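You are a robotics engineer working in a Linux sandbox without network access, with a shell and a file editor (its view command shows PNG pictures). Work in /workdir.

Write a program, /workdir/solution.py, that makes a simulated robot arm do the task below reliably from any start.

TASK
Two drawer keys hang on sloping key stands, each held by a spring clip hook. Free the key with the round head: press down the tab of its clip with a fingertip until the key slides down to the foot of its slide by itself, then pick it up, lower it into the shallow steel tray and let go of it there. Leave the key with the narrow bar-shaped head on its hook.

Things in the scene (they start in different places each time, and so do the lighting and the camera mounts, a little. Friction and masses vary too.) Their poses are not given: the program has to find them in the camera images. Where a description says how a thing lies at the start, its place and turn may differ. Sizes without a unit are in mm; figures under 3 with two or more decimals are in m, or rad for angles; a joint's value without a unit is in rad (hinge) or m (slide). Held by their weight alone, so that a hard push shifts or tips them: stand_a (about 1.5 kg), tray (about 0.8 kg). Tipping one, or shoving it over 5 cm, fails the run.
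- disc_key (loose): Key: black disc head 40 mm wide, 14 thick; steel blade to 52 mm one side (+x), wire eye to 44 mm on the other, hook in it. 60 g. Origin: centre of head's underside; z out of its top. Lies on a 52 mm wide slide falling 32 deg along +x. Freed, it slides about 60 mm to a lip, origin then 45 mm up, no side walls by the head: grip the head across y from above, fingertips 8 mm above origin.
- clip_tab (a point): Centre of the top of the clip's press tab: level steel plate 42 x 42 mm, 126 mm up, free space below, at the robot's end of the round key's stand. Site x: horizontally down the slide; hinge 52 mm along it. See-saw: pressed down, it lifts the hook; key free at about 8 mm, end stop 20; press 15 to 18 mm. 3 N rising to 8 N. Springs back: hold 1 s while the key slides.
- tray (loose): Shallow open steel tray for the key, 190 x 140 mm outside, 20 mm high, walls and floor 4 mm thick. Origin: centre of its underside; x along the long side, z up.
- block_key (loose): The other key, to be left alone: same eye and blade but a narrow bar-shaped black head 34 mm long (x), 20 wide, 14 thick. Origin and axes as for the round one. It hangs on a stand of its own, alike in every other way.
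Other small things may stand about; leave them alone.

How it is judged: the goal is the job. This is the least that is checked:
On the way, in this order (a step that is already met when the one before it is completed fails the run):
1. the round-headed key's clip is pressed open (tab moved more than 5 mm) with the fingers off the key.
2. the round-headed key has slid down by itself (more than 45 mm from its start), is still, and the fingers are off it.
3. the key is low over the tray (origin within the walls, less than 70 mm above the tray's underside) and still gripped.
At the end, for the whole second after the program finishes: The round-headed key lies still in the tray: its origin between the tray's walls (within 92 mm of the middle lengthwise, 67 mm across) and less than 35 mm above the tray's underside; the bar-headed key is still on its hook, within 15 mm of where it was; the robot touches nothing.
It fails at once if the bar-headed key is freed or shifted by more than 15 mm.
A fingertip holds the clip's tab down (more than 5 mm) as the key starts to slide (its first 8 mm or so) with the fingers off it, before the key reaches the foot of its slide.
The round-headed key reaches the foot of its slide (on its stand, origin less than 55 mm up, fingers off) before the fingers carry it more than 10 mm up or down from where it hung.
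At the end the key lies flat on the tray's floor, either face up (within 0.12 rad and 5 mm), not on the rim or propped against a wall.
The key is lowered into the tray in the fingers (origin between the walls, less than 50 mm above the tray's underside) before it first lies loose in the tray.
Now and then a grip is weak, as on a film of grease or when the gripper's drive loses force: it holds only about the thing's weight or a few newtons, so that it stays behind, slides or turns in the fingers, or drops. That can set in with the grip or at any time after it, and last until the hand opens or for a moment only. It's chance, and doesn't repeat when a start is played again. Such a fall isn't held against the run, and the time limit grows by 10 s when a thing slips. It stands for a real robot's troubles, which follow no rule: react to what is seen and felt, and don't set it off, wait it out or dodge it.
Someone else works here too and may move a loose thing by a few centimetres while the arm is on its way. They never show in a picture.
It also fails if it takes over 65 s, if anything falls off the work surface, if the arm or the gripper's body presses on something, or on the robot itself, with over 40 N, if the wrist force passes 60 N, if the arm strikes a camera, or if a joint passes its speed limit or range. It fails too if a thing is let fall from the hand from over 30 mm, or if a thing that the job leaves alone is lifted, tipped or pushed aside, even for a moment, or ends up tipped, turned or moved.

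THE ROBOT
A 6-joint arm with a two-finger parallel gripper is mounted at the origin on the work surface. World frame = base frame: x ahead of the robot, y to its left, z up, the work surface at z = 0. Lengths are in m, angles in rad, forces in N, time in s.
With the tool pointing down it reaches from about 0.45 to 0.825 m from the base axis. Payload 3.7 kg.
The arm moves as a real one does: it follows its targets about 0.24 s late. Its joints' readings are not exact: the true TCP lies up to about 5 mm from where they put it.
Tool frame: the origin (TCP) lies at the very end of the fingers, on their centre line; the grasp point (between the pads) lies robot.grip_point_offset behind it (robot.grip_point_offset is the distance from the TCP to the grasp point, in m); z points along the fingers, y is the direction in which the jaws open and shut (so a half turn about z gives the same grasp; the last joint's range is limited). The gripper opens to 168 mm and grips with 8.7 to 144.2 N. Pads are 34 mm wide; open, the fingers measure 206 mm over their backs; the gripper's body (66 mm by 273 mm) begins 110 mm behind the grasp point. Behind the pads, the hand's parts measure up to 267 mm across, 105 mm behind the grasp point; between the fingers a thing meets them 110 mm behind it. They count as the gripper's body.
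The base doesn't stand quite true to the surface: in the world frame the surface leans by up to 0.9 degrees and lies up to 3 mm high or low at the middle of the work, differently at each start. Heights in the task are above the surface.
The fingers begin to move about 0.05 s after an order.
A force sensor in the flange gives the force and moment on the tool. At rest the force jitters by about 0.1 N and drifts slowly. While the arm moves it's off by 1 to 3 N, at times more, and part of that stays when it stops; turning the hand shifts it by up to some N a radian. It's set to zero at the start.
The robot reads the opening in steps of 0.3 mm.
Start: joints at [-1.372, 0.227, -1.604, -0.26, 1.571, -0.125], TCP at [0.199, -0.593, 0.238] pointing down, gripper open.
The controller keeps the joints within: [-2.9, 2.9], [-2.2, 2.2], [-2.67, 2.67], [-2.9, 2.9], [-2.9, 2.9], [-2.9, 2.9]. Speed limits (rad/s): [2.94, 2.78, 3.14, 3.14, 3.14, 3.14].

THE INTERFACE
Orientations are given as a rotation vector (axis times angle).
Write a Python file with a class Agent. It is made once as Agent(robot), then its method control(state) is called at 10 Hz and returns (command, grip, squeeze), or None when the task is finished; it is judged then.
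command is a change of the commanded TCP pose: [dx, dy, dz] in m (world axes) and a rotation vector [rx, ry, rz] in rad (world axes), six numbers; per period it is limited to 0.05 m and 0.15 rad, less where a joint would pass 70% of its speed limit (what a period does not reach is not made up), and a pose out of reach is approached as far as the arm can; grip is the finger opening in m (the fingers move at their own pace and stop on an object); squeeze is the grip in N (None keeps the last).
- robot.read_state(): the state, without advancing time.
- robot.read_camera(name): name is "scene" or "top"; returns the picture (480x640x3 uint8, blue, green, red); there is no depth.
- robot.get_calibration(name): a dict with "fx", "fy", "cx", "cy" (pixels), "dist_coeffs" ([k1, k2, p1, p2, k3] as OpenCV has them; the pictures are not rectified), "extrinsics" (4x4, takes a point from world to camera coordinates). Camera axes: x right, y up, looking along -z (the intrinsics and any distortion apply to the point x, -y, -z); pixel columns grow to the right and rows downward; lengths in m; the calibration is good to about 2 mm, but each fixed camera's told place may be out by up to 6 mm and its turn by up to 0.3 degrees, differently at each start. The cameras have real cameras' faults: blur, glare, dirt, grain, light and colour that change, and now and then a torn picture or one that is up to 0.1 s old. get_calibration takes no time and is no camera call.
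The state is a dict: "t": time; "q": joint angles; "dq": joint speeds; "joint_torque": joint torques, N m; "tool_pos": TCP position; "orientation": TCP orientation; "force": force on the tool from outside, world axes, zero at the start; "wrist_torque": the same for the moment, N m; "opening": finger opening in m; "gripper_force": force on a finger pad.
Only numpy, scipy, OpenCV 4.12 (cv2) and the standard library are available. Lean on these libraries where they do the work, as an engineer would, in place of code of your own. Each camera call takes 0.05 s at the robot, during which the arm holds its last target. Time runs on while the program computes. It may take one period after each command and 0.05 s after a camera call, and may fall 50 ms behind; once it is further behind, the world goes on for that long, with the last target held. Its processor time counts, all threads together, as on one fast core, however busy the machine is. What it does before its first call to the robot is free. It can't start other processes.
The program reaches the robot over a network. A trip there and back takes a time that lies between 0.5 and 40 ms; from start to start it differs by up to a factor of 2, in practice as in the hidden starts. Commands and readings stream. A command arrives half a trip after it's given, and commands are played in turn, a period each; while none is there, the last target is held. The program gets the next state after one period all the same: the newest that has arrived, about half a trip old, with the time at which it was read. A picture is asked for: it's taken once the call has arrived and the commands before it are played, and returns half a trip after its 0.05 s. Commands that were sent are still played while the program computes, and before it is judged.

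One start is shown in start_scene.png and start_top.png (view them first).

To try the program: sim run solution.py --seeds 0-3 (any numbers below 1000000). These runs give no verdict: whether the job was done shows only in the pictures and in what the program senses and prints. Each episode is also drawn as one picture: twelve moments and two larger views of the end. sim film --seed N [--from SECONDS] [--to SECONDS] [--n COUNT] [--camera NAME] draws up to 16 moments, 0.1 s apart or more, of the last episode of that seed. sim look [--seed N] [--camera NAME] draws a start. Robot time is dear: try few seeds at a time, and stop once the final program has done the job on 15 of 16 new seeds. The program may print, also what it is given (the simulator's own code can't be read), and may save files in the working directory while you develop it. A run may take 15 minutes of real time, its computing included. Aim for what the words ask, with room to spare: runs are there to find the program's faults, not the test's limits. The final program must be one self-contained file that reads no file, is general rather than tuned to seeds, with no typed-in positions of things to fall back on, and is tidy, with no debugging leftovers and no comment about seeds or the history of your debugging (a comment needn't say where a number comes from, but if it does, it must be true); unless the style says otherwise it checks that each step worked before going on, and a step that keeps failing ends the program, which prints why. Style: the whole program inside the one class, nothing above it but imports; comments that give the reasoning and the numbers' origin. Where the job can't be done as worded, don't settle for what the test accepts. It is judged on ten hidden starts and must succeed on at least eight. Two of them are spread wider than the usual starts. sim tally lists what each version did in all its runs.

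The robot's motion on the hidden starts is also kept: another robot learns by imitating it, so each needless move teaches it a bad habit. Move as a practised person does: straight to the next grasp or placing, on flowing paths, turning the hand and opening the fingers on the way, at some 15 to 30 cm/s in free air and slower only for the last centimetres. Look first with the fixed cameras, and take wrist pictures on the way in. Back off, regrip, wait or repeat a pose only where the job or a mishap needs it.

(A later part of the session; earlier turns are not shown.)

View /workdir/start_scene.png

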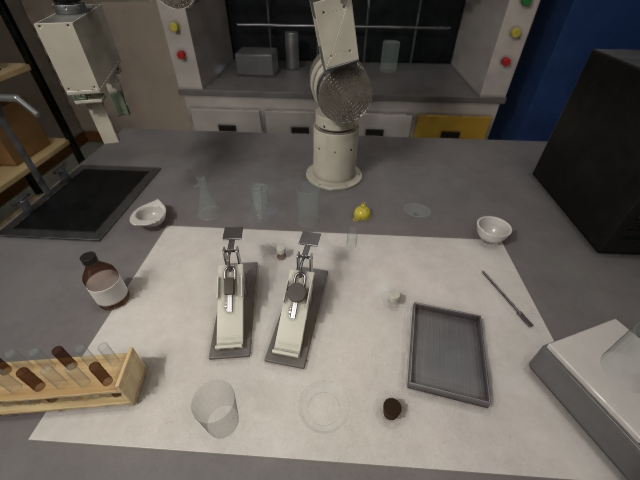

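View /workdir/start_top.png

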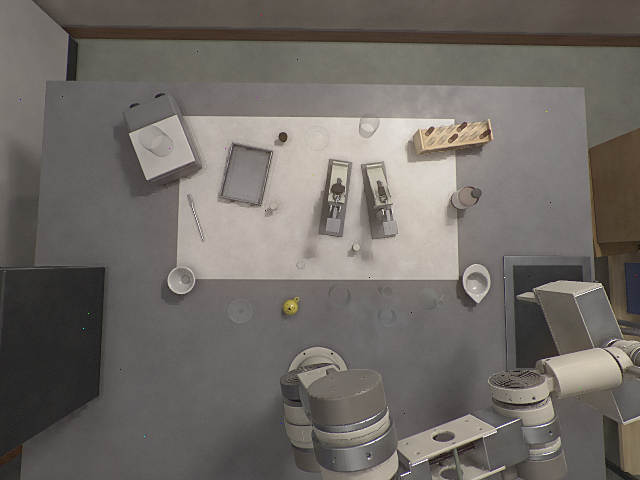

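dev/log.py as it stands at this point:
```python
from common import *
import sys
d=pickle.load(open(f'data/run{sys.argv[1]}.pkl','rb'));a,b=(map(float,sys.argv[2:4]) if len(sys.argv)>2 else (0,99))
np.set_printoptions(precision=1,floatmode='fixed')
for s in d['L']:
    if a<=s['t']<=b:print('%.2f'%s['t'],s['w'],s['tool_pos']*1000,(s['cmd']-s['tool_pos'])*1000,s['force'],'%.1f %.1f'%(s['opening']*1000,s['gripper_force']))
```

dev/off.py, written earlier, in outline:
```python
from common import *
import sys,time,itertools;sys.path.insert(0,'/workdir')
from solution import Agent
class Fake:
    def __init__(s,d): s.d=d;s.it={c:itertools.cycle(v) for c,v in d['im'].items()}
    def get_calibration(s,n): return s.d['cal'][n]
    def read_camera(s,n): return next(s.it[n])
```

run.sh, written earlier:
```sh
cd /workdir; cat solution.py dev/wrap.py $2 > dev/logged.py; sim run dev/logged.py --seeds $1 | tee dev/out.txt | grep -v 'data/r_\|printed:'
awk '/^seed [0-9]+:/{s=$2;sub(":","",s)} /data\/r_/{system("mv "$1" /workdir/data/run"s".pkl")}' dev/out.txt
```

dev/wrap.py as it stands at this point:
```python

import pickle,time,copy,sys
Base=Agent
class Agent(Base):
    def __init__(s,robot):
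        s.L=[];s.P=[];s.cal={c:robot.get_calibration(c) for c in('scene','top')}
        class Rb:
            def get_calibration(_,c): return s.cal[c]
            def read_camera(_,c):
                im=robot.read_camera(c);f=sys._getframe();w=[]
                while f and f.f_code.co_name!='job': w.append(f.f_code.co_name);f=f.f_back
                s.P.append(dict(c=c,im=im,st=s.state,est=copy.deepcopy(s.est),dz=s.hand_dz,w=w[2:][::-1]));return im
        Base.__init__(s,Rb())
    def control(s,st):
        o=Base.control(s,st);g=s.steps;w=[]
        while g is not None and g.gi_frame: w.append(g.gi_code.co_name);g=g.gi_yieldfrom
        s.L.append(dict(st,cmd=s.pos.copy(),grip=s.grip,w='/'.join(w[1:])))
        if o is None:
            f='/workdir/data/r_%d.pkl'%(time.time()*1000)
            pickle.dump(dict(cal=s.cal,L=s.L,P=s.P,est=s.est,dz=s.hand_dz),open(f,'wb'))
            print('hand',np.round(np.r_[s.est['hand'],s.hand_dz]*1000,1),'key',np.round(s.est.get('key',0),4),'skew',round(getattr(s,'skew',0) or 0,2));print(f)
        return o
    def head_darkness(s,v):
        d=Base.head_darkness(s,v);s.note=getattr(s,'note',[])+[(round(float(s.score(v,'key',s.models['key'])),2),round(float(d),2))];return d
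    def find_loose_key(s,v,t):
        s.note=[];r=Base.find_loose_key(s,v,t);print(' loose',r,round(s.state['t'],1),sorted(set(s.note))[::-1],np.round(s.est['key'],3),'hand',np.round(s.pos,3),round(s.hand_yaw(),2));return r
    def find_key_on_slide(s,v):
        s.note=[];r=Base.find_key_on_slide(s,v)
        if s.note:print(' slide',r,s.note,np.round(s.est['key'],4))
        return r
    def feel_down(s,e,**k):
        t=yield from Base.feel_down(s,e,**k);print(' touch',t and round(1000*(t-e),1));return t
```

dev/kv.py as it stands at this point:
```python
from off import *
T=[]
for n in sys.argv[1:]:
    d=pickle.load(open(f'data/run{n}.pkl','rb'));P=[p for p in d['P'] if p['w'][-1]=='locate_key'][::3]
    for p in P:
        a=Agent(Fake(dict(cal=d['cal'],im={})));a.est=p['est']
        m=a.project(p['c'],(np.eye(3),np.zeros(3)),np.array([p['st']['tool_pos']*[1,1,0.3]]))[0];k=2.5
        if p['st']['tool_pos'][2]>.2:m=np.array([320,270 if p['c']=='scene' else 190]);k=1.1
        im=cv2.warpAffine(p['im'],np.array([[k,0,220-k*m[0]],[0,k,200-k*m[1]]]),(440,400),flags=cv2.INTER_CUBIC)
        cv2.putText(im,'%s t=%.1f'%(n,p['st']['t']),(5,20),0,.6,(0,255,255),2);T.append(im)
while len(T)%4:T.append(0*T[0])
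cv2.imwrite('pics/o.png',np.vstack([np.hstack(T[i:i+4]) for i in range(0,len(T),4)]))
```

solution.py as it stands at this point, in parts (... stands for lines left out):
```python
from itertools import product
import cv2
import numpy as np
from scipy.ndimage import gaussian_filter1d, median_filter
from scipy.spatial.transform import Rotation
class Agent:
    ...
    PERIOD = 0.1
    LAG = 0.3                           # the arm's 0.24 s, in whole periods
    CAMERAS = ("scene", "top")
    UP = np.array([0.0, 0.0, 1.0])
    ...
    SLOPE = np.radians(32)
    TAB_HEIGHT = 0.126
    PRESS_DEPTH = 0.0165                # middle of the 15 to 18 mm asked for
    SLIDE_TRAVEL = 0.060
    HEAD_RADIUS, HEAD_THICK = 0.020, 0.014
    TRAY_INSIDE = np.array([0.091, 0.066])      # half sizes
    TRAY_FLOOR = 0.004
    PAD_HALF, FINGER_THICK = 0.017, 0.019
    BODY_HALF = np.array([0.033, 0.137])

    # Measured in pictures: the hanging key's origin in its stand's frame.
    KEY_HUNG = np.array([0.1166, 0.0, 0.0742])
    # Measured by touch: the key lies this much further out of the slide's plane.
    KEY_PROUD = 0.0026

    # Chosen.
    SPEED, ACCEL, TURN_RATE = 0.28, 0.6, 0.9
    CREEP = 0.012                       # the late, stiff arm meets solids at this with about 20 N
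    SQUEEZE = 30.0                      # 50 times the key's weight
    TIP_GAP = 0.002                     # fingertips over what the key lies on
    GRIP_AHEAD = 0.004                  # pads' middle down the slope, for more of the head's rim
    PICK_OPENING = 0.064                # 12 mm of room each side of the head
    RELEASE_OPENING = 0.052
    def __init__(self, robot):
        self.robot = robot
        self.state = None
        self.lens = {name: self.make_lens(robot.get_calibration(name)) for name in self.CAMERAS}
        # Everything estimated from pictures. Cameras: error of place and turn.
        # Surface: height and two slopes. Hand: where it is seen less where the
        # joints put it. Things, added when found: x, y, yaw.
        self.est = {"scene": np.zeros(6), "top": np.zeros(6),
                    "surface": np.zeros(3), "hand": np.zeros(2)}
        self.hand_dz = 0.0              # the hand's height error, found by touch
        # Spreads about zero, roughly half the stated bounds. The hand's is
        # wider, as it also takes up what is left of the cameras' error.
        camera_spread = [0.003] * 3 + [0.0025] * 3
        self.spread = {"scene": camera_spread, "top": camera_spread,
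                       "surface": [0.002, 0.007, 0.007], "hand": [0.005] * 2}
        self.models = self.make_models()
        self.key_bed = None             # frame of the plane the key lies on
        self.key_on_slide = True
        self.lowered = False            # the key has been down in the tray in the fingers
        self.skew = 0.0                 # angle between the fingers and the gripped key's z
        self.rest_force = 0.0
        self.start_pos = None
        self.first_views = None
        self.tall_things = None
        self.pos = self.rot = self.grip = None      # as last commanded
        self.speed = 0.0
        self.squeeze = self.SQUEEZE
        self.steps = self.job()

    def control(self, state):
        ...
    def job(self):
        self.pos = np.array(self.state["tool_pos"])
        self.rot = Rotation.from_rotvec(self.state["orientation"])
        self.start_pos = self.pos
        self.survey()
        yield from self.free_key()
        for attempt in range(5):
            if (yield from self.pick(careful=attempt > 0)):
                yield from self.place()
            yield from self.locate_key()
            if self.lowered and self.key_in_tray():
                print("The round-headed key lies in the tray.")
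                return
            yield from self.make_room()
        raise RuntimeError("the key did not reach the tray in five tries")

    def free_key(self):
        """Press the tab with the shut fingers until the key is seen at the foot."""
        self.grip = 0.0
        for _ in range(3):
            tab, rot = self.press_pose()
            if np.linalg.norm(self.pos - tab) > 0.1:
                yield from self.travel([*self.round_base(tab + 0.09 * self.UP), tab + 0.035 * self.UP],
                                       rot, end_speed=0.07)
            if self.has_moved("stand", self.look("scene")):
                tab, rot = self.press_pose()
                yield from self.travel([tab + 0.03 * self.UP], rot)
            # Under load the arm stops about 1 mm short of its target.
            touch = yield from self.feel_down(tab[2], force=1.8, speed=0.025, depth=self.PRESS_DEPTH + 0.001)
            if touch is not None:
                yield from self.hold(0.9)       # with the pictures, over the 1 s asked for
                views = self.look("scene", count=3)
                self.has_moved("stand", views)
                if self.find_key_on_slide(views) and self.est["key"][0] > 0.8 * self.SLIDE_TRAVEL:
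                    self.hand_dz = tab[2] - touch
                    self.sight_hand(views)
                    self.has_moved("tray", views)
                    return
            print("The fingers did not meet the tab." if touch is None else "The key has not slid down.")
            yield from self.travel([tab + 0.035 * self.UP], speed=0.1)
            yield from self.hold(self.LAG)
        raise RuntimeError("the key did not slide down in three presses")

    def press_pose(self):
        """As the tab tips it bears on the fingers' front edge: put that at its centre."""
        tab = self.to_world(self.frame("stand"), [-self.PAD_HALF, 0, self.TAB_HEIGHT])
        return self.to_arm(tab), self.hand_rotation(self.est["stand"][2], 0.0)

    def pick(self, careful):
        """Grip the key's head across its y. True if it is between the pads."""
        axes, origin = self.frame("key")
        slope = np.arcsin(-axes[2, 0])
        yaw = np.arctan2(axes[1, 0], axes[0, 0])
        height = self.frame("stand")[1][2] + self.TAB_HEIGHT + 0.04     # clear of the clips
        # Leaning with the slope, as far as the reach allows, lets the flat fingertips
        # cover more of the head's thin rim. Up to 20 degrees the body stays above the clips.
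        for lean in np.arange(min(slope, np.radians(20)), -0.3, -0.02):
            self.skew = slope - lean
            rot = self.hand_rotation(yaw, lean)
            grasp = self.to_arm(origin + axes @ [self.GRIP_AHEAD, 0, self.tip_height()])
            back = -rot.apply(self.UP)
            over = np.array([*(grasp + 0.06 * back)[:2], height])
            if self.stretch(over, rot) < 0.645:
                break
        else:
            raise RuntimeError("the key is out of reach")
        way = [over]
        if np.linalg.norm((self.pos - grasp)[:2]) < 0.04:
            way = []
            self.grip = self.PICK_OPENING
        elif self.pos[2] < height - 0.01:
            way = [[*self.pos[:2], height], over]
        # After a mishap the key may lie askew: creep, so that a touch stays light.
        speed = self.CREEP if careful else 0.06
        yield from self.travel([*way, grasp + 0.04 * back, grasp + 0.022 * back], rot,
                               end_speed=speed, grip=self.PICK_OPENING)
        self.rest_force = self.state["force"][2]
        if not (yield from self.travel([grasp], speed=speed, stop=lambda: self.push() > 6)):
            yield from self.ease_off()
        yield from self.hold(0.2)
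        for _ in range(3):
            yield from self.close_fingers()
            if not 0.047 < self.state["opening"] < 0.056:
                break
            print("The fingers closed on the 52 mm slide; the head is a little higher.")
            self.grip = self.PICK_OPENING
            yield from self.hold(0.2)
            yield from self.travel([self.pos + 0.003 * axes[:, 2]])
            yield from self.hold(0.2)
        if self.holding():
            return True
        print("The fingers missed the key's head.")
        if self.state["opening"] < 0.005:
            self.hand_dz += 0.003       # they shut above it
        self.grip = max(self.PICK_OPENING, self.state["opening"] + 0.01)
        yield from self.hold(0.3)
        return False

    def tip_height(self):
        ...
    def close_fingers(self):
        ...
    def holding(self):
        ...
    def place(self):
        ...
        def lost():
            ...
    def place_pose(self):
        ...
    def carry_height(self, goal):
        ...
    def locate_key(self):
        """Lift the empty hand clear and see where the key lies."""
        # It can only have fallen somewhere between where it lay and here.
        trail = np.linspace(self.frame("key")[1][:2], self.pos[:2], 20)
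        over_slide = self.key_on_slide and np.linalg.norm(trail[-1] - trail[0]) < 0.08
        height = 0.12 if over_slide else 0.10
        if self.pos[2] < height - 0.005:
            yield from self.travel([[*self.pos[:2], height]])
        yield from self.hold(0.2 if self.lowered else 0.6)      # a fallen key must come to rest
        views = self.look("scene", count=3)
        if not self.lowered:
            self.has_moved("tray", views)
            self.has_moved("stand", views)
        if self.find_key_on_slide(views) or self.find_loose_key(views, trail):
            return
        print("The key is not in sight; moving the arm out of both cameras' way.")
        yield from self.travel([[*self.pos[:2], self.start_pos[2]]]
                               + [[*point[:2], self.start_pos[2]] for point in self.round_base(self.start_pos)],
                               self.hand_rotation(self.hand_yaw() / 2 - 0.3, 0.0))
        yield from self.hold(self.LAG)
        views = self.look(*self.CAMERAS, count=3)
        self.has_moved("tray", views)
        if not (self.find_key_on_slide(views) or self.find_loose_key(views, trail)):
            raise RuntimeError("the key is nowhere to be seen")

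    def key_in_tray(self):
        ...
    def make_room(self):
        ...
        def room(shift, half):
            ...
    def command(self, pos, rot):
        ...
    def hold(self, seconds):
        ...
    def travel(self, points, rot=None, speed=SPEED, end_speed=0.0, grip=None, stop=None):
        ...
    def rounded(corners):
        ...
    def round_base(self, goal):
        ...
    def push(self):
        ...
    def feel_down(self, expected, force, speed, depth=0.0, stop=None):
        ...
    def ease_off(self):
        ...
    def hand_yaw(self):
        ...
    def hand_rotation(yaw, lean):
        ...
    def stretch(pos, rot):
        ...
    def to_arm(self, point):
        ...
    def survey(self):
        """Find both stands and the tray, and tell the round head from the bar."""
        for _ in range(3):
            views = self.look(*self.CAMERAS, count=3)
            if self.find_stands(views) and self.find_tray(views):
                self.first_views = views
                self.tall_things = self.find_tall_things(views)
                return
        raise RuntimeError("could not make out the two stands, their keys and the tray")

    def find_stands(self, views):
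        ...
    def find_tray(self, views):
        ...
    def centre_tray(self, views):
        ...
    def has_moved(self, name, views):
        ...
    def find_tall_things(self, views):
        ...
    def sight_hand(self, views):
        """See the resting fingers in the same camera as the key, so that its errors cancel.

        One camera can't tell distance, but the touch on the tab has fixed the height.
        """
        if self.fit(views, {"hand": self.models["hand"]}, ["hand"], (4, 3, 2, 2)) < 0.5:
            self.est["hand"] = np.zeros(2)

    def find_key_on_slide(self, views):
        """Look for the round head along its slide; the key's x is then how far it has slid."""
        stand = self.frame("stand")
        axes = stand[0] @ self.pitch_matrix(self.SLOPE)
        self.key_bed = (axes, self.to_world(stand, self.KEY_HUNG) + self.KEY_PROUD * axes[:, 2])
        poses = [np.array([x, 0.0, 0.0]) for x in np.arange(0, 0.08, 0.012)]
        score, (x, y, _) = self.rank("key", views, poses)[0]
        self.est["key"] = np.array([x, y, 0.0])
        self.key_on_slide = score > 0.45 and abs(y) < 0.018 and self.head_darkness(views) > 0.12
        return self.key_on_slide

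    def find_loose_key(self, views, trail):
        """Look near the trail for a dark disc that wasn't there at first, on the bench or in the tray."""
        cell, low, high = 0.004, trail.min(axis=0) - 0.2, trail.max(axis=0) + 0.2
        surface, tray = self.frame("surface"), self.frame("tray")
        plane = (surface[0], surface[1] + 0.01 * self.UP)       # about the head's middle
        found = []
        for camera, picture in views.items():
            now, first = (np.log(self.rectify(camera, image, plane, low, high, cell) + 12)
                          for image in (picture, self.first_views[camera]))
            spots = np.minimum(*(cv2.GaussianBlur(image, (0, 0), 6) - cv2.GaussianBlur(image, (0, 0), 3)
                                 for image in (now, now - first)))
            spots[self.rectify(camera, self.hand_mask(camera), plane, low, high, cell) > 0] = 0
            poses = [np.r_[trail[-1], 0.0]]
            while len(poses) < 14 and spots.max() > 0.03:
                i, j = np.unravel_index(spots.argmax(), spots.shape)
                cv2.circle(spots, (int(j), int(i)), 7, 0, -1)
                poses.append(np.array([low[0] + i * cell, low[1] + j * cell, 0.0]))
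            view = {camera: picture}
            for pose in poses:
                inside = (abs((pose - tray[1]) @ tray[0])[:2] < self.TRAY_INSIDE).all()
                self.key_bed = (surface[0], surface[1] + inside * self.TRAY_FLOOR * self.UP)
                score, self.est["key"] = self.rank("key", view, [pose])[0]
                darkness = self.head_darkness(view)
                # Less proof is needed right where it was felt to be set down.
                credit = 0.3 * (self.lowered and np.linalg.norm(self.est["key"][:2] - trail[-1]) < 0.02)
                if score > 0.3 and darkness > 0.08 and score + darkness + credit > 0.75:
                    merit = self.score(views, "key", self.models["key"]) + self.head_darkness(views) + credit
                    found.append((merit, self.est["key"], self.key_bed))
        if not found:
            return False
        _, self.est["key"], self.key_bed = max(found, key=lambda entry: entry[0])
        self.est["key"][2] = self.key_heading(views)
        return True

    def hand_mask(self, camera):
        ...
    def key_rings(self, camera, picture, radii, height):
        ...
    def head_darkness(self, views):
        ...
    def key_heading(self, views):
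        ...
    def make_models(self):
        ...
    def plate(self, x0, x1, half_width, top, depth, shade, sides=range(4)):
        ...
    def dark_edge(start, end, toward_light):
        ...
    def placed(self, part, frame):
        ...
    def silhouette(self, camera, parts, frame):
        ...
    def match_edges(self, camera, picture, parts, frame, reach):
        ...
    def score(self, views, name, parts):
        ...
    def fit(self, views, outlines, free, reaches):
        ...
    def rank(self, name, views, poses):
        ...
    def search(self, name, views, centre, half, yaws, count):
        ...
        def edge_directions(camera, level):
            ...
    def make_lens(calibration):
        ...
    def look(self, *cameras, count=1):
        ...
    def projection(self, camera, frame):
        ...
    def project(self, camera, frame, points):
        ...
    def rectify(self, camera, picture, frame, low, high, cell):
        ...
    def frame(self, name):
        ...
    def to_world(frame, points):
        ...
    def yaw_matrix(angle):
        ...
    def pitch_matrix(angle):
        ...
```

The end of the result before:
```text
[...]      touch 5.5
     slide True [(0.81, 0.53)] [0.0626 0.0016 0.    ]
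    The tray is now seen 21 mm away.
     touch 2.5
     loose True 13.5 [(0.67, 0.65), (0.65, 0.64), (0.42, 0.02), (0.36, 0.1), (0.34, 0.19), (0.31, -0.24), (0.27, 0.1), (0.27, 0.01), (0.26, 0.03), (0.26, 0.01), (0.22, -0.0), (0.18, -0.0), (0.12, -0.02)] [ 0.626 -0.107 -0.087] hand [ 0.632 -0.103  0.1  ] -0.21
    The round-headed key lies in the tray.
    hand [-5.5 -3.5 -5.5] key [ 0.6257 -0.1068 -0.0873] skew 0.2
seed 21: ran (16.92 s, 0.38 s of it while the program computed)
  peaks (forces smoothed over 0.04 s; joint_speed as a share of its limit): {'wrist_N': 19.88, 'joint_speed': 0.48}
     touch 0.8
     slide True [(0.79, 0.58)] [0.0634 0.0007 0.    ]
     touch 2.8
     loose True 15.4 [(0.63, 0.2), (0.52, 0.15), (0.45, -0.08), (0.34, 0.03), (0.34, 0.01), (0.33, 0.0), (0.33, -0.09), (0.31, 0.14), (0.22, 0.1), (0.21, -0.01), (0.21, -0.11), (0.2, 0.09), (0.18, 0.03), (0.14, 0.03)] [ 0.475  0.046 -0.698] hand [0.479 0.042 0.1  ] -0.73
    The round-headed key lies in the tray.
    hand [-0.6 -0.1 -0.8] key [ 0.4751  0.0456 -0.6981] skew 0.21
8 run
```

```bash
cd /workdir; python3 dev/kv.py 14 15 16 17 18 19 20 21; python3 dev/log.py 17 7.3 14.2 | cut -c1-120
```

View /workdir/pics/o.png

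```text
7.30 pick/travel [ 616.0 -240.7  134.5] [  0.1   0.3 -56.8] [ 0.5 -0.3  2.2] 64.1 0.0
7.40 pick/travel [ 618.2 -240.4  117.3] [ -5.0   0.1 -48.0] [-0.8 -0.1  0.1] 64.1 0.0
7.50 pick/travel [ 618.4 -240.8  101.0] [ -6.8   0.6 -36.4] [-0.2 -0.0  0.4] 64.1 0.0
7.60 pick/travel [ 616.4 -240.4   86.9] [ -6.6   0.3 -27.0] [-1.2 -1.3  0.3] 64.1 0.0
7.70 pick/travel [ 614.3 -239.9   76.7] [ -6.2  -0.1 -21.5] [-1.8 -1.1 -0.0] 64.1 0.0
7.80 pick/travel [ 612.8 -240.0   70.0] [ -6.4   0.1 -19.4] [-1.6 -0.9  0.6] 64.1 0.0
7.90 pick/travel [ 611.2 -240.3   64.4] [ -5.5   0.4 -15.8] [-1.0 -1.2  1.3] 64.1 0.0
8.00 pick/hold [ 609.4 -240.3   59.0] [ -3.6   0.5 -10.4] [-1.6 -1.8  0.9] 64.1 0.0
8.10 pick/hold [ 607.5 -240.2   54.3] [-1.8  0.3 -5.7] [-1.2 -1.3  1.1] 64.1 0.0
8.20 pick/close_fingers/hold [ 606.4 -240.1   51.4] [-0.7  0.2 -2.8] [-1.2 -1.3  0.8] 64.1 0.0
8.30 pick/close_fingers/hold [ 606.1 -240.1   50.2] [-0.4  0.2 -1.6] [-0.7 -1.4  1.1] 62.3 0.0
8.40 pick/close_fingers/hold [ 606.1 -240.1   49.8] [-0.4  0.3 -1.2] [-0.8 -1.4  1.2] 49.6 0.0
8.50 pick/close_fingers/hold [ 606.1 -240.2   49.7] [-0.3  0.3 -1.0] [-1.6 -0.6  3.8] 38.6 30.0
8.60 place/travel [ 606.1 -240.2   49.6] [-0.4  0.3  1.8] [-2.3 -0.4  5.7] 38.6 30.0
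8.70 place/travel [ 605.9 -240.2   49.5] [-0.2  0.3 10.2] [-0.9 -1.4  1.5] 39.5 6.8
8.80 place/travel [ 605.8 -240.1   49.4] [-0.1  0.3 24.1] [-0.3 -1.4  1.6] 39.8 3.0
8.90 place/travel [ 604.2 -239.4   50.4] [ 1.5 -0.4 42.3] [-2.0 -1.1 -0.8] 39.8 3.0
9.00 place/travel [ 604.2 -239.4   57.4] [ 1.6  3.4 57.9] [-1.0 -2.0 -0.9] 35.0 0.0
9.10 place/hold [ 605.1 -239.8   70.5] [ 0.8  3.8 44.8] [-0.9 -2.1 -1.0] 7.0 0.0
9.20 place/hold [ 605.6 -240.0   87.5] [ 0.2  4.0 27.8] [-1.7 -0.3 -0.2] 3.6 0.0
9.30 locate_key/hold [ 606.7 -239.6  104.1] [-0.9  3.5 11.2] [-1.3 -1.1  2.9] 16.1 0.0
9.40 locate_key/hold [ 607.1 -238.4  112.6] [-1.2  2.4  2.7] [-1.2 -1.5  2.9] 31.3 0.0
9.50 locate_key/hold [ 606.1 -237.1  114.0] [-0.2  1.1  1.3] [-1.8 -0.8  0.8] 46.5 0.0
9.60 locate_key/hold [ 605.4 -236.4  113.8] [0.5 0.4 1.5] [-1.6 -1.4  0.6] 51.4 0.0
9.70 locate_key/hold [ 605.4 -236.2  114.0] [0.5 0.2 1.3] [-1.3 -1.5  0.1] 52.0 0.0
9.80 locate_key/hold [ 605.5 -236.2  114.7] [0.3 0.2 0.6] [-1.2 -1.5  0.0] 52.0 0.0
9.90 pick/travel [ 605.7 -236.3  115.3] [ 1.2 -0.1 -2.2] [-1.6 -1.8  0.7] 52.0 0.0
10.19 pick/travel [ 605.9 -236.2  115.7] [ 4.2 -1.1 -9.5] [-1.8 -1.3  1.0] 53.8 0.0
10.29 pick/travel [ 606.1 -236.3  115.8] [  8.5  -2.4 -21.3] [-1.8 -1.1  1.3] 62.3 0.0
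10.39 pick/travel [ 607.7 -236.9  114.5] [  8.8  -2.9 -33.4] [-2.1 -1.4  2.4] 63.8 0.0
10.49 pick/travel [ 610.5 -237.7  108.9] [  4.0  -2.1 -36.2] [-1.7 -1.5  2.1] 63.8 0.0
10.59 pick/travel [ 613.3 -238.4   98.3] [ -0.0  -1.4 -29.0] [-0.8 -1.2  2.8] 64.1 0.0
10.69 pick/travel [ 614.2 -238.8   85.7] [ -1.4  -1.0 -17.5] [-1.1 -1.7  0.1] 64.1 0.0
10.79 pick/travel [ 614.0 -239.1   76.9] [-1.5 -0.6 -9.8] [-1.3 -0.9 -0.3] 64.1 0.0
10.89 pick/travel [ 613.6 -239.2   72.8] [-1.5 -0.6 -6.8] [-1.9 -1.4  0.8] 64.1 0.0
10.99 pick/travel [ 613.8 -239.4   71.3] [-2.1 -0.3 -6.4] [-1.3 -1.2  1.1] 64.1 0.0
11.09 pick/travel [ 613.5 -239.6   69.9] [-2.2 -0.1 -6.0] [-0.6 -0.3  1.4] 64.1 0.0
11.19 pick/travel [ 612.8 -239.7   68.1] [-1.9  0.1 -5.4] [-1.2 -1.2  0.9] 64.1 0.0
11.29 pick/travel [ 612.1 -239.8   66.4] [-1.6  0.2 -4.8] [-0.8 -1.2  1.0] 64.1 0.0
11.39 pick/travel [ 611.6 -239.9   65.1] [-1.5  0.3 -4.5] [-1.4 -1.7  0.7] 64.1 0.0
11.49 pick/travel [ 611.2 -239.9   63.9] [-1.5  0.3 -4.4] [-1.3 -1.4  1.3] 64.1 0.0
11.59 pick/travel [ 610.8 -239.8   62.7] [-1.5  0.3 -4.4] [-1.1 -1.2  1.1] 64.1 0.0
11.69 pick/travel [ 610.3 -239.8   61.6] [-1.4  0.3 -4.4] [-1.3 -1.3  1.1] 64.1 0.0
11.79 pick/travel [ 609.9 -239.8   60.5] [-1.4  0.3 -4.3] [-0.9 -1.6  1.5] 64.1 0.0
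11.89 pick/travel [ 609.5 -239.8   59.4] [-1.4  0.3 -4.3] [-0.5 -1.1  1.3] 64.1 0.0
11.99 pick/travel [ 609.1 -239.7   58.3] [-1.4  0.3 -4.3] [-1.0 -1.6  1.6] 64.1 0.0
12.09 pick/travel [ 608.7 -239.7   57.2] [-1.4  0.3 -4.3] [-0.9 -1.3  1.8] 64.1 0.0
12.19 pick/travel [ 608.3 -239.7   56.1] [-1.4  0.3 -4.3] [-1.2 -1.3  1.4] 64.1 0.0
12.29 pick/travel [ 607.9 -239.7   55.0] [-1.4  0.3 -4.3] [-1.1 -1.0  1.6] 64.1 0.0
12.39 pick/travel [ 607.5 -239.7   53.9] [-1.4  0.3 -4.3] [-1.4 -1.0  1.3] 64.1 0.0
12.49 pick/travel [ 607.1 -239.6   52.8] [-1.4  0.3 -4.1] [-1.5 -0.8  1.0] 64.1 0.0
12.59 pick/hold [ 606.7 -239.6   51.7] [-1.0  0.3 -3.0] [-1.4 -1.3  1.2] 64.1 0.0
12.69 pick/hold [ 606.3 -239.6   50.6] [-0.6  0.2 -2.0] [-1.4 -1.2  1.2] 64.1 0.0
12.79 pick/close_fingers/hold [ 606.0 -239.6   49.8] [-0.2  0.2 -1.1] [-1.5 -1.4  1.3] 64.1 0.0
12.89 pick/close_fingers/hold [ 605.9 -239.6   49.4] [-0.1  0.2 -0.8] [-1.3 -1.4  0.8] 62.3 0.0
12.99 pick/close_fingers/hold [ 605.9 -239.6   49.3] [-0.1  0.2 -0.7] [-1.3 -1.5  0.7] 49.6 0.0
13.09 pick/close_fingers/hold [ 605.8 -239.6   49.3] [-0.1  0.2 -0.6] [-1.2 -1.2  1.4] 38.9 30.0
13.19 place/travel [ 605.9 -239.6   49.2] [-0.1  0.3  2.2] [-1.3 -1.2  2.0] 38.9 30.0
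13.29 place/travel [ 605.9 -239.6   49.2] [-0.1  0.3 10.4] [-1.6 -1.4  2.3] 38.9 30.0
13.39 place/travel [ 605.8 -239.6   49.3] [-0.1  0.2 24.1] [ 1.4 -2.2  2.9] 38.9 30.0
13.49 place/travel [ 604.5 -239.0   50.6] [ 1.3 -0.3 42.0] [-1.8 -0.7 -0.2] 38.9 30.0
13.59 place/travel [ 604.2 -238.9   57.4] [ 1.7  3.3 57.8] [-1.9 -1.4 -1.7] 38.9 30.0
13.69 place/travel [ 605.1 -239.2   70.4] [ 1.2 13.5 62.0] [-0.8 -1.8 -0.4] 38.9 30.0
13.79 place/travel [ 605.6 -239.4   87.4] [ 1.4 29.4 56.1] [-1.7 -2.0 -0.5] 38.9 30.0
13.89 place/travel [ 606.1 -236.9  106.1] [ 1.7 49.1 42.4] [-1.8 -2.0 -1.6] 38.9 30.0
13.99 place/travel [ 607.5 -229.6  124.2] [ 1.4 68.5 24.7] [-0.7 -2.2  0.5] 38.9 30.0
14.09 place/travel [ 608.4 -216.1  137.0] [ 1.6 81.8 11.8] [-0.6 -2.6  0.8] 38.9 30.0
14.19 place/travel [ 609.9 -197.1  144.7] [ 1.2 89.6  4.2] [-0.7 -2.9  0.5] 38.9 30.0
```

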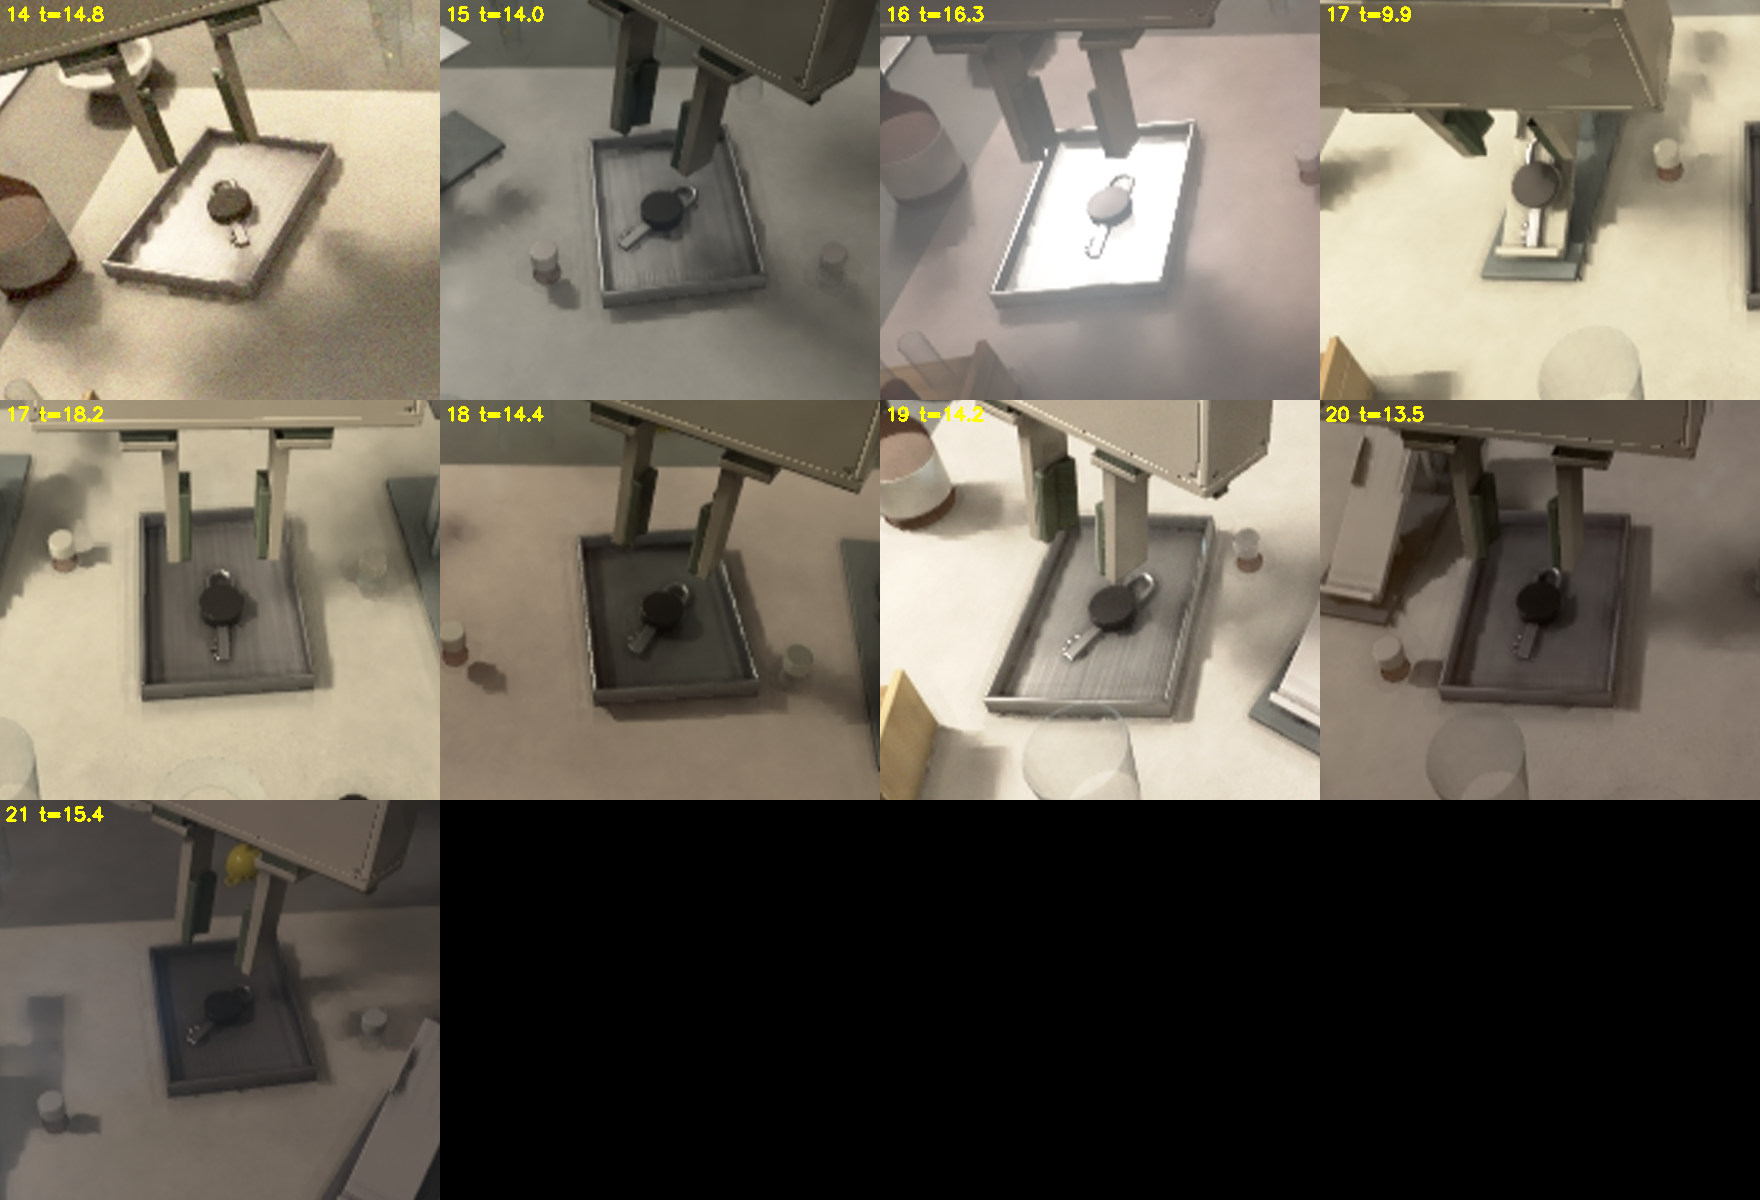

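```bash
cd /workdir; python3 - <<'E'
s=open('solution.py').read()
def sub(a,b,new):
    global s
    i=s.index(a);j=s.index(b,i);s=s[:i]+new+s[j:]
def rep(a,b):
    global s
    assert s.count(a)==1,a
    s=s.replace(a,b)
sub('    def find_key_on_slide','    def find_loose_key','''    def slide_frame(self, name):
        """The plane a key slides on, from where it hangs."""
        stand = self.frame(name)
        axes = stand[0] @ self.pitch_matrix(self.SLOPE)
        return axes, self.to_world(stand, self.KEY_HUNG) + self.KEY_PROUD * axes[:, 2]

    def slide_strip(self, views, start, end):
        """The scene camera's picture of part of the round key's slide, 1 mm to a pixel."""
        return self.rectify("scene", views["scene"], self.slide_frame("stand"),
                            np.array([start, -0.022]), np.array([end, 0.022]), 0.001)

    def find_key_on_slide(self, views, name="stand"):
        """Look for the round head low on a slide; the key's x is then how far it has slid."""
        self.key_bed = self.slide_frame(name)
        poses = [np.array([x, 0.0, 0.0]) for x in np.arange(0.036, 0.08, 0.012)]
        score, (x, y, _) = self.rank("key", views, poses)[0]
        self.est["key"] = np.array([x, y, 0.0])
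        self.key_on_slide = score > 0.45 and abs(y) < 0.018 and self.head_darkness(views) > 0.12
        return self.key_on_slide

    def key_has_slid(self, views):
        """True if the key is at the foot. Glare can pale its head; then match its first picture."""
        if not self.find_key_on_slide(views):
            match = cv2.matchTemplate(self.slide_strip(views, -0.02, 0.125), self.key_picture,
                                      cv2.TM_CCOEFF_NORMED)
            self.est["key"] = np.array([0.001 * match.argmax(), 0.0, 0.0])
            self.key_on_slide = match.max() > 0.4
        return self.key_on_slide and self.est["key"][0] > 0.8 * self.SLIDE_TRAVEL

    def find_key(self, views, trail):
        if not self.lowered and any(self.find_key_on_slide(views, name) for name in ("stand", "other")):
            return True
        self.key_on_slide = False
        return self.find_loose_key(views, trail)

''')
rep('if self.find_key_on_slide(views) and self.est["key"][0] > 0.8 * self.SLIDE_TRAVEL:','if self.key_has_slid(views):')
rep('if self.find_key_on_slide(views) or self.find_loose_key(views, trail):','if self.find_key(views, trail):')
rep('if not (self.find_key_on_slide(views) or self.find_loose_key(views, trail)):','if not self.find_key(views, trail):')
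rep('''                self.first_views = views
''','''                self.first_views = views
                self.key_picture = self.slide_strip(views, -0.02, 0.052)    # head and blade
''')
rep('        self.first_views = None\n','        self.first_views = self.key_picture = None\n')
rep('''                credit = 0.3 * (''','''                credit = 0.35 * (''')
rep('if score > 0.3 and darkness > 0.08 and score + darkness + credit > 0.75:','if score + credit > 0.45 and darkness > 0.05 and score + darkness + credit > 0.75:')
rep('''        for attempt in range(5):
            if (yield from self.pick(careful=attempt > 0)):''','''        for _ in range(5):
            if (yield from self.pick()):''')
rep('def pick(self, careful):','def pick(self):')
rep('''        # After a mishap the key may lie askew: creep, so that a touch stays light.
        speed = self.CREEP if careful else 0.06
''','''        # Round a key in mid-slide the fingers pass outside the slide. Elsewhere they
        # may land on something: creep, so that a touch stays light.
        speed = 0.06 if self.key_on_slide and abs(self.est["key"][1]) < 0.005 else self.CREEP
''')
rep('''[self.GRIP_AHEAD, 0, self.tip_height()])
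''','''[self.GRIP_AHEAD, 0, self.tip_height()]) - self.SHORTFALL * self.UP
''')
rep('''            # Under load the arm stops about 1 mm short of its target.
''','')
rep('speed=0.025, depth=self.PRESS_DEPTH + 0.001)','speed=0.025,\n                                              depth=self.PRESS_DEPTH + self.SHORTFALL)')
rep('''    KEY_PROUD = 0.0026
''','''    KEY_PROUD = 0.0026
    # Measured: going down, the arm stops about this far above its target.
    SHORTFALL = 0.0013
''')
rep('''        yield from self.travel([[*self.pos[:2], self.start_pos[2]]]
                               + [[*point[:2], self.start_pos[2]] for point in self.round_base(self.start_pos)],
                               self.hand_rotation(self.hand_yaw() / 2 - 0.3, 0.0))
''','''        way = [[*point[:2], self.start_pos[2]] for point in (self.pos, *self.round_base(self.start_pos))]
        # Back there, much more yaw would pass the last joint's range.
        yield from self.travel(way, self.hand_rotation(min(self.hand_yaw(), 1.0), 0.0))
''')
open('solution.py','w').write(s)
w=open('dev/wrap.py').read().replace('def find_key_on_slide(s,v):','def find_key_on_slide(s,v,*a):').replace('Base.find_key_on_slide(s,v)','Base.find_key_on_slide(s,v,*a)').replace('sorted(set(s.note))[::-1]','sorted(set(s.note),key=sum)[::-1][:4]')
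open('dev/wrap.py','w').write(w)
E
cat > dev/ncc.py <<'E'
from off import *
for n in [1,4,5,6,7,9,10,11,12,*range(14,22)]:
    d=pickle.load(open(f'data/run{n}.pkl','rb'));F=[p for p in d['P'] if p['w'][0]=='free_key' and p['w'][-1]=='free_key'];P=F[-3:]
    a=Agent(Fake(dict(cal=d['cal'],im={'scene':[p['im'] for p in d['P'][:3]+F[:1]+P]})));a.est=P[0]['est']
    k=a.slide_strip(a.look('scene',count=3),-.02,.052);o=[]
    for c in(1,3):
        v=a.look('scene',count=c);m=cv2.matchTemplate(a.slide_strip(v,-.02,.125),k,cv2.TM_CCOEFF_NORMED);o+=[m.argmax(),m.max(),m[:40].max(),m[48:].max(),a.find_key_on_slide(v)]
    print(n,np.array(o).round(2))
E
python3 dev/ncc.py
cat > dev/drop.py <<'E'
    def command(s,pos,rot):
        c,g,q=Base.command(s,pos,rot)
        if not hasattr(s,'n') and s.state['gripper_force']>20:
            a=s.frame('key')[1][:2];b=s.frame('tray')[1][:2];f=np.linalg.norm(s.state['tool_pos'][:2]-a)/np.linalg.norm(b-a)
            if not hasattr(s,'f'): s.f=np.random.default_rng().uniform(0,.95)
            if f>s.f: s.n=0;print(' FORCED DROP at',round(f,2),round(s.state['t'],1))
        if hasattr(s,'n'):
            s.n+=1
            if s.n<=1:g=.044
        return c,g,q
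E
bash dev/run.sh 22-27 dev/drop.py; python3 dev/kv.py 22 23 24 25 26 27
```

View /workdir/pics/o.png

```text
1 [ 0.    1.    1.    0.45  0.   64.    0.94 -0.18  0.94  1.  ]
4 [ 0.    1.    1.    0.36  0.   63.    0.89 -0.13  0.89  1.  ]
5 [ 1.    0.97  0.97  0.66  0.   64.    0.93 -0.01  0.93  1.  ]
6 [ 0.    1.    1.    0.51  0.   63.    0.91 -0.14  0.91  1.  ]
7 [ 0.    1.    1.    0.52  0.   63.    0.91  0.11  0.91  1.  ]
9 [ 0.    1.    1.    0.63  0.   63.    0.92  0.18  0.92  1.  ]
10 [ 0.    1.    1.    0.5   0.   64.    0.87 -0.11  0.87  1.  ]
11 [ 0.    1.    1.    0.31  0.   63.    0.89  0.04  0.89  1.  ]
12 [ 1.    0.99  0.99  0.68  0.   63.    0.95  0.01  0.95  1.  ]
14 [ 1.    0.99  0.99  0.55  0.   63.    0.94  0.28  0.94  1.  ]
15 [ 0.    0.96  0.96  0.38  0.   64.    0.84 -0.09  0.84  1.  ]
16 [ 1.    0.99  0.99  0.68  0.   64.    0.93  0.14  0.93  1.  ]
17 [ 0.    1.    1.    0.24  0.   63.    0.88 -0.11  0.88  1.  ]
18 [ 1.    0.97  0.97  0.47  0.   64.    0.9  -0.08  0.9   1.  ]
19 [ 0.    1.    1.    0.44  0.   63.    0.9  -0.17  0.9   1.  ]
20 [ 0.    1.    1.    0.2   0.   63.    0.89 -0.1   0.89  1.  ]
21 [ 0.    1.    1.    0.53  0.   63.    0.91 -0.14  0.91  1.  ]
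seed 22: ran (27.27 s, 0.32 s of it while the program computed)
  peaks (forces smoothed over 0.04 s; joint_speed as a share of its limit): {'wrist_N': 28.13, 'joint_speed': 0.46}
     touch 0.5
     slide True [(0.82, 0.7)] [0.0638 0.0003 0.    ]
     FORCED DROP at 0.25 11.1
    The key slipped from the fingers.
     loose True 12.2 [(0.69, 0.51), (0.41, 0.27), (0.36, 0.25), (0.32, 0.26)] [0.562 0.048 0.   ] hand [ 0.593 -0.026  0.153] 0.01
    There is no room for the fingers beside the key; drawing it clear.
     touch 0.4
     loose True 17.7 [(0.73, 0.56), (0.72, 0.55), (0.44, 0.24), (0.29, 0.05)] [0.597 0.061 0.   ] hand [0.608 0.068 0.1  ] -0.0
     touch 0.3
     loose True 25.7 [(0.71, 0.35), (0.41, 0.33), (0.44, 0.28), (0.36, 0.18)] [ 0.606 -0.082  0.087] hand [ 0.611 -0.082  0.1  ] -0.0
    The round-headed key lies in the tray.
    hand [-1.7 -1.4 -0.5] key [ 0.6058 -0.0823  0.0873] skew 0
seed 23: stopped at 18.44 s: the force at the wrist passed 60 N (18.44 s, 0.5 s of it while the program computed)
  peaks (forces smoothed over 0.04 s; joint_speed as a share of its limit): {'wrist_N': 64.16, 'joint_speed': 0.49}; upsets: ['tray was moved 27 mm at 10.3 s']
     touch 8.4
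     slide True [(0.68, 0.82)] [0.0632 0.0011 0.    ]
     FORCED DROP at 0.37 10.3
    The key slipped from the fingers.
    The tray is now seen 27 mm away.
     loose True 11.4 [(0.73, 0.8), (0.4, 0.17), (0.3, 0.2), (0.32, 0.15)] [ 0.723 -0.083 -0.175] hand [0.657 0.09  0.181] 0.16
    There is no room for the fingers beside the key; drawing it clear.
     touch -0.8
     loose True 17.7 [(0.46, 0.71), (0.43, 0.28), (0.34, 0.14), (0.25, 0.18)] [ 0.751 -0.106 -0.087] hand [ 0.766 -0.116  0.1  ] -0.17
seed 24: ran (60.78 s, 0.81 s of it while the program computed)
  peaks (forces smoothed over 0.04 s; joint_speed as a share of its limit): {'wrist_N': 36.22, 'joint_speed': 0.48}; upsets: ['tray was moved 35 mm at 10.4 s']
     touch 5.9
     slide True [(0.76, 0.58)] [0.0633 0.0011 0.    ]
    The tray is now seen 9 mm away.
     FORCED DROP at 0.18 10.0
    The key slipped from the fingers.
    The tray is now seen 35 mm away.
     loose True 11.1 [(0.69, 0.8), (0.39, 0.22), (0.29, 0.12), (0.22, 0.12)] [ 0.542 -0.072 -0.524] hand [0.602 0.023 0.179] -0.19
    There is no room for the fingers beside the key; drawing it clear.
     touch -0.2
     loose True 17.1 [(0.77, 0.49), (0.72, 0.5), (0.35, 0.47), (0.49, 0.2)] [ 0.507 -0.088 -0.698] hand [ 0.504 -0.094  0.1  ] -0.52
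    There is no room for the fingers beside the key; drawing it clear.
     touch -0.3
     loose True 22.6 [(0.75, 0.58), (0.71, 0.57), (0.49, 0.25), (0.43, 0.15)] [ 0.471 -0.072 -0.524] hand [ 0.469 -0.073  0.1  ] -0.7
    The fingers missed the key's head.
     loose True 27.4 [(0.75, 0.58), (0.73, 0.58), (0.51, 0.18), (0.4, 0.16)] [ 0.471 -0.072 -0.524] hand [ 0.481 -0.079  0.1  ] -0.52
    There is no room for the fingers beside the key; drawing it clear.
     touch 2.3
     loose True 31.5 [(0.78, 0.58), (0.76, 0.57), (0.5, 0.26), (0.37, 0.2)] [ 0.472 -0.073 -0.524] hand [ 0.47  -0.077  0.1  ] -0.52
    There is no room for the fingers beside the key; drawing it clear.
     touch 2.3
     loose True 35.5 [(0.75, 0.56), (0.74, 0.56), (0.49, 0.26), (0.36, 0.21)] [ 0.471 -0.073 -0.436] hand [ 0.47  -0.077  0.1  ] -0.52
    The fingers missed the key's head.
     loose True 40.1 [(0.76, 0.55), (0.75, 0.56), (0.52, 0.19), (0.41, 0.15)] [ 0.471 -0.073 -0.436] hand [ 0.481 -0.079  0.1  ] -0.44
    There is no room for the fingers beside the key; drawing it clear.
     touch 5.7
     loose True 45.0 [(0.7, 0.54), (0.68, 0.54), (0.51, 0.42), (0.53, 0.27)] [ 0.433 -0.073 -0.436] hand [ 0.43  -0.077  0.1  ] -0.44
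    There is no room for the fingers beside the key; drawing it clear.
     touch 5.7
     loose True 49.9 [(0.72, 0.69), (0.7, 0.69), (0.42, 0.21), (0.37, 0.16)] [ 0.4   -0.06  -0.349] hand [ 0.396 -0.059  0.1  ] -0.44
    The fingers missed the key's head.
     loose True 54.7 [(0.71, 0.69), (0.71, 0.67), (0.34, 0.32), (0.43, 0.21)] [ 0.4   -0.06  -0.349] hand [ 0.411 -0.066  0.1  ] -0.35
    The fingers missed the key's head.
     loose True 59.1 [(0.71, 0.7), (0.7, 0.67), (0.4, 0.27), (0.41, 0.22)] [ 0.401 -0.06  -0.349] hand [ 0.411 -0.066  0.1  ] -0.35
    Stopped: the key did not reach the tray in five tries
    hand [-6.8  4.2  6.1] key [ 0.4008 -0.06   -0.3491] skew 0
seed 25: ran (23.57 s, 0.42 s of it while the program computed)
  peaks (forces smoothed over 0.04 s; joint_speed as a share of its limit): {'wrist_N': 21.35, 'joint_speed': 0.47}
     touch 5.4
     slide True [(0.8, 0.49)] [ 0.0636 -0.0001  0.    ]
     FORCED DROP at 0.94 12.3
     touch None
    The key slipped from the fingers.
     loose True 14.1 [(0.67, 0.4), (0.44, 0.27), (0.46, 0.17), (0.38, 0.2)] [ 0.491 -0.264 -0.087] hand [ 0.505 -0.26   0.1  ] -0.1
     touch -0.5
     loose True 22.0 [(0.69, 0.41), (0.67, 0.42), (0.42, 0.37), (0.37, 0.3)] [ 0.494 -0.261 -0.087] hand [ 0.505 -0.26   0.1  ] 0.0
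    The round-headed key lies in the tray.
    hand [-8.  -2.8 -5.4] key [ 0.4938 -0.2613 -0.0873] skew 0
seed 26: ran (22.61 s, 0.39 s of it while the program computed)
  peaks (forces smoothed over 0.04 s; joint_speed as a share of its limit): {'wrist_N': 19.64, 'joint_speed': 0.48}
     touch 2.9
     slide True [(0.8, 0.75)] [0.0642 0.0004 0.    ]
     FORCED DROP at 0.88 11.4
    The key slipped from the fingers.
     loose True 13.1 [(0.61, 0.52), (0.59, 0.53), (0.56, 0.52), (0.64, -0.14)] [ 0.531 -0.348  0.262] hand [ 0.525 -0.353  0.1  ] 0.1
     touch -0.1
     loose True 21.1 [(0.67, 0.51), (0.64, 0.51), (0.23, 0.14), (0.24, 0.13)] [ 0.517 -0.35   0.262] hand [ 0.525 -0.353  0.1  ] 0.21
    The round-headed key lies in the tray.
    hand [-4.4  2.  -2.9] key [ 0.5174 -0.3501  0.2618] skew 0
seed 27: ran (22.86 s, 0.37 s of it while the program computed)
  peaks (forces smoothed over 0.04 s; joint_speed as a share of its limit): {'wrist_N': 24.9, 'joint_speed': 0.47}; upsets: ['tray was moved 32 mm at 11.3 s']
     touch 7.9
     slide True [(0.7, 0.35)] [0.0627 0.0015 0.    ]
     FORCED DROP at 0.58 11.1
    The key slipped from the fingers.
    The tray is now seen 32 mm away.
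     loose True 12.2 [(0.73, 0.68), (0.38, 0.14), (0.27, 0.19), (0.35, -0.01)] [ 0.534  0.174 -0.087] hand [0.493 0.244 0.18 ] -0.1
     touch -1.4
     loose True 21.3 [(0.68, 0.49), (0.67, 0.49), (0.24, 0.4), (0.46, 0.05)] [ 0.423  0.406 -0.175] hand [0.427 0.408 0.1  ] -0.1
    The round-headed key lies in the tray.
    hand [-2.4 -1.9 -7.9] key [ 0.4229  0.4056 -0.1745] skew 0
seed 22 drawn, picture: /workdir/pics/film_41_22.png
seed 23 drawn, picture: /workdir/pics/film_41_23.png
seed 24 drawn, picture: /workdir/pics/film_41_24.png
seed 25 drawn, picture: /workdir/pics/film_41_25.png
seed 26 drawn, picture: /workdir/pics/film_41_26.png
seed 27 drawn, picture: /workdir/pics/film_41_27.png
6 run
Traceback (most recent call last):
  File "/workdir/dev/kv.py", line 4, in <module>
    d=pickle.load(open(f'data/run{n}.pkl','rb'));P=[p for p in d['P'] if p['w'][-1]=='locate_key'][::3]
                  ~~~~^^^^^^^^^^^^^^^^^^^^^^^^^
FileNotFoundError: [Errno 2] No such file or directory: 'data/run23.pkl'
```

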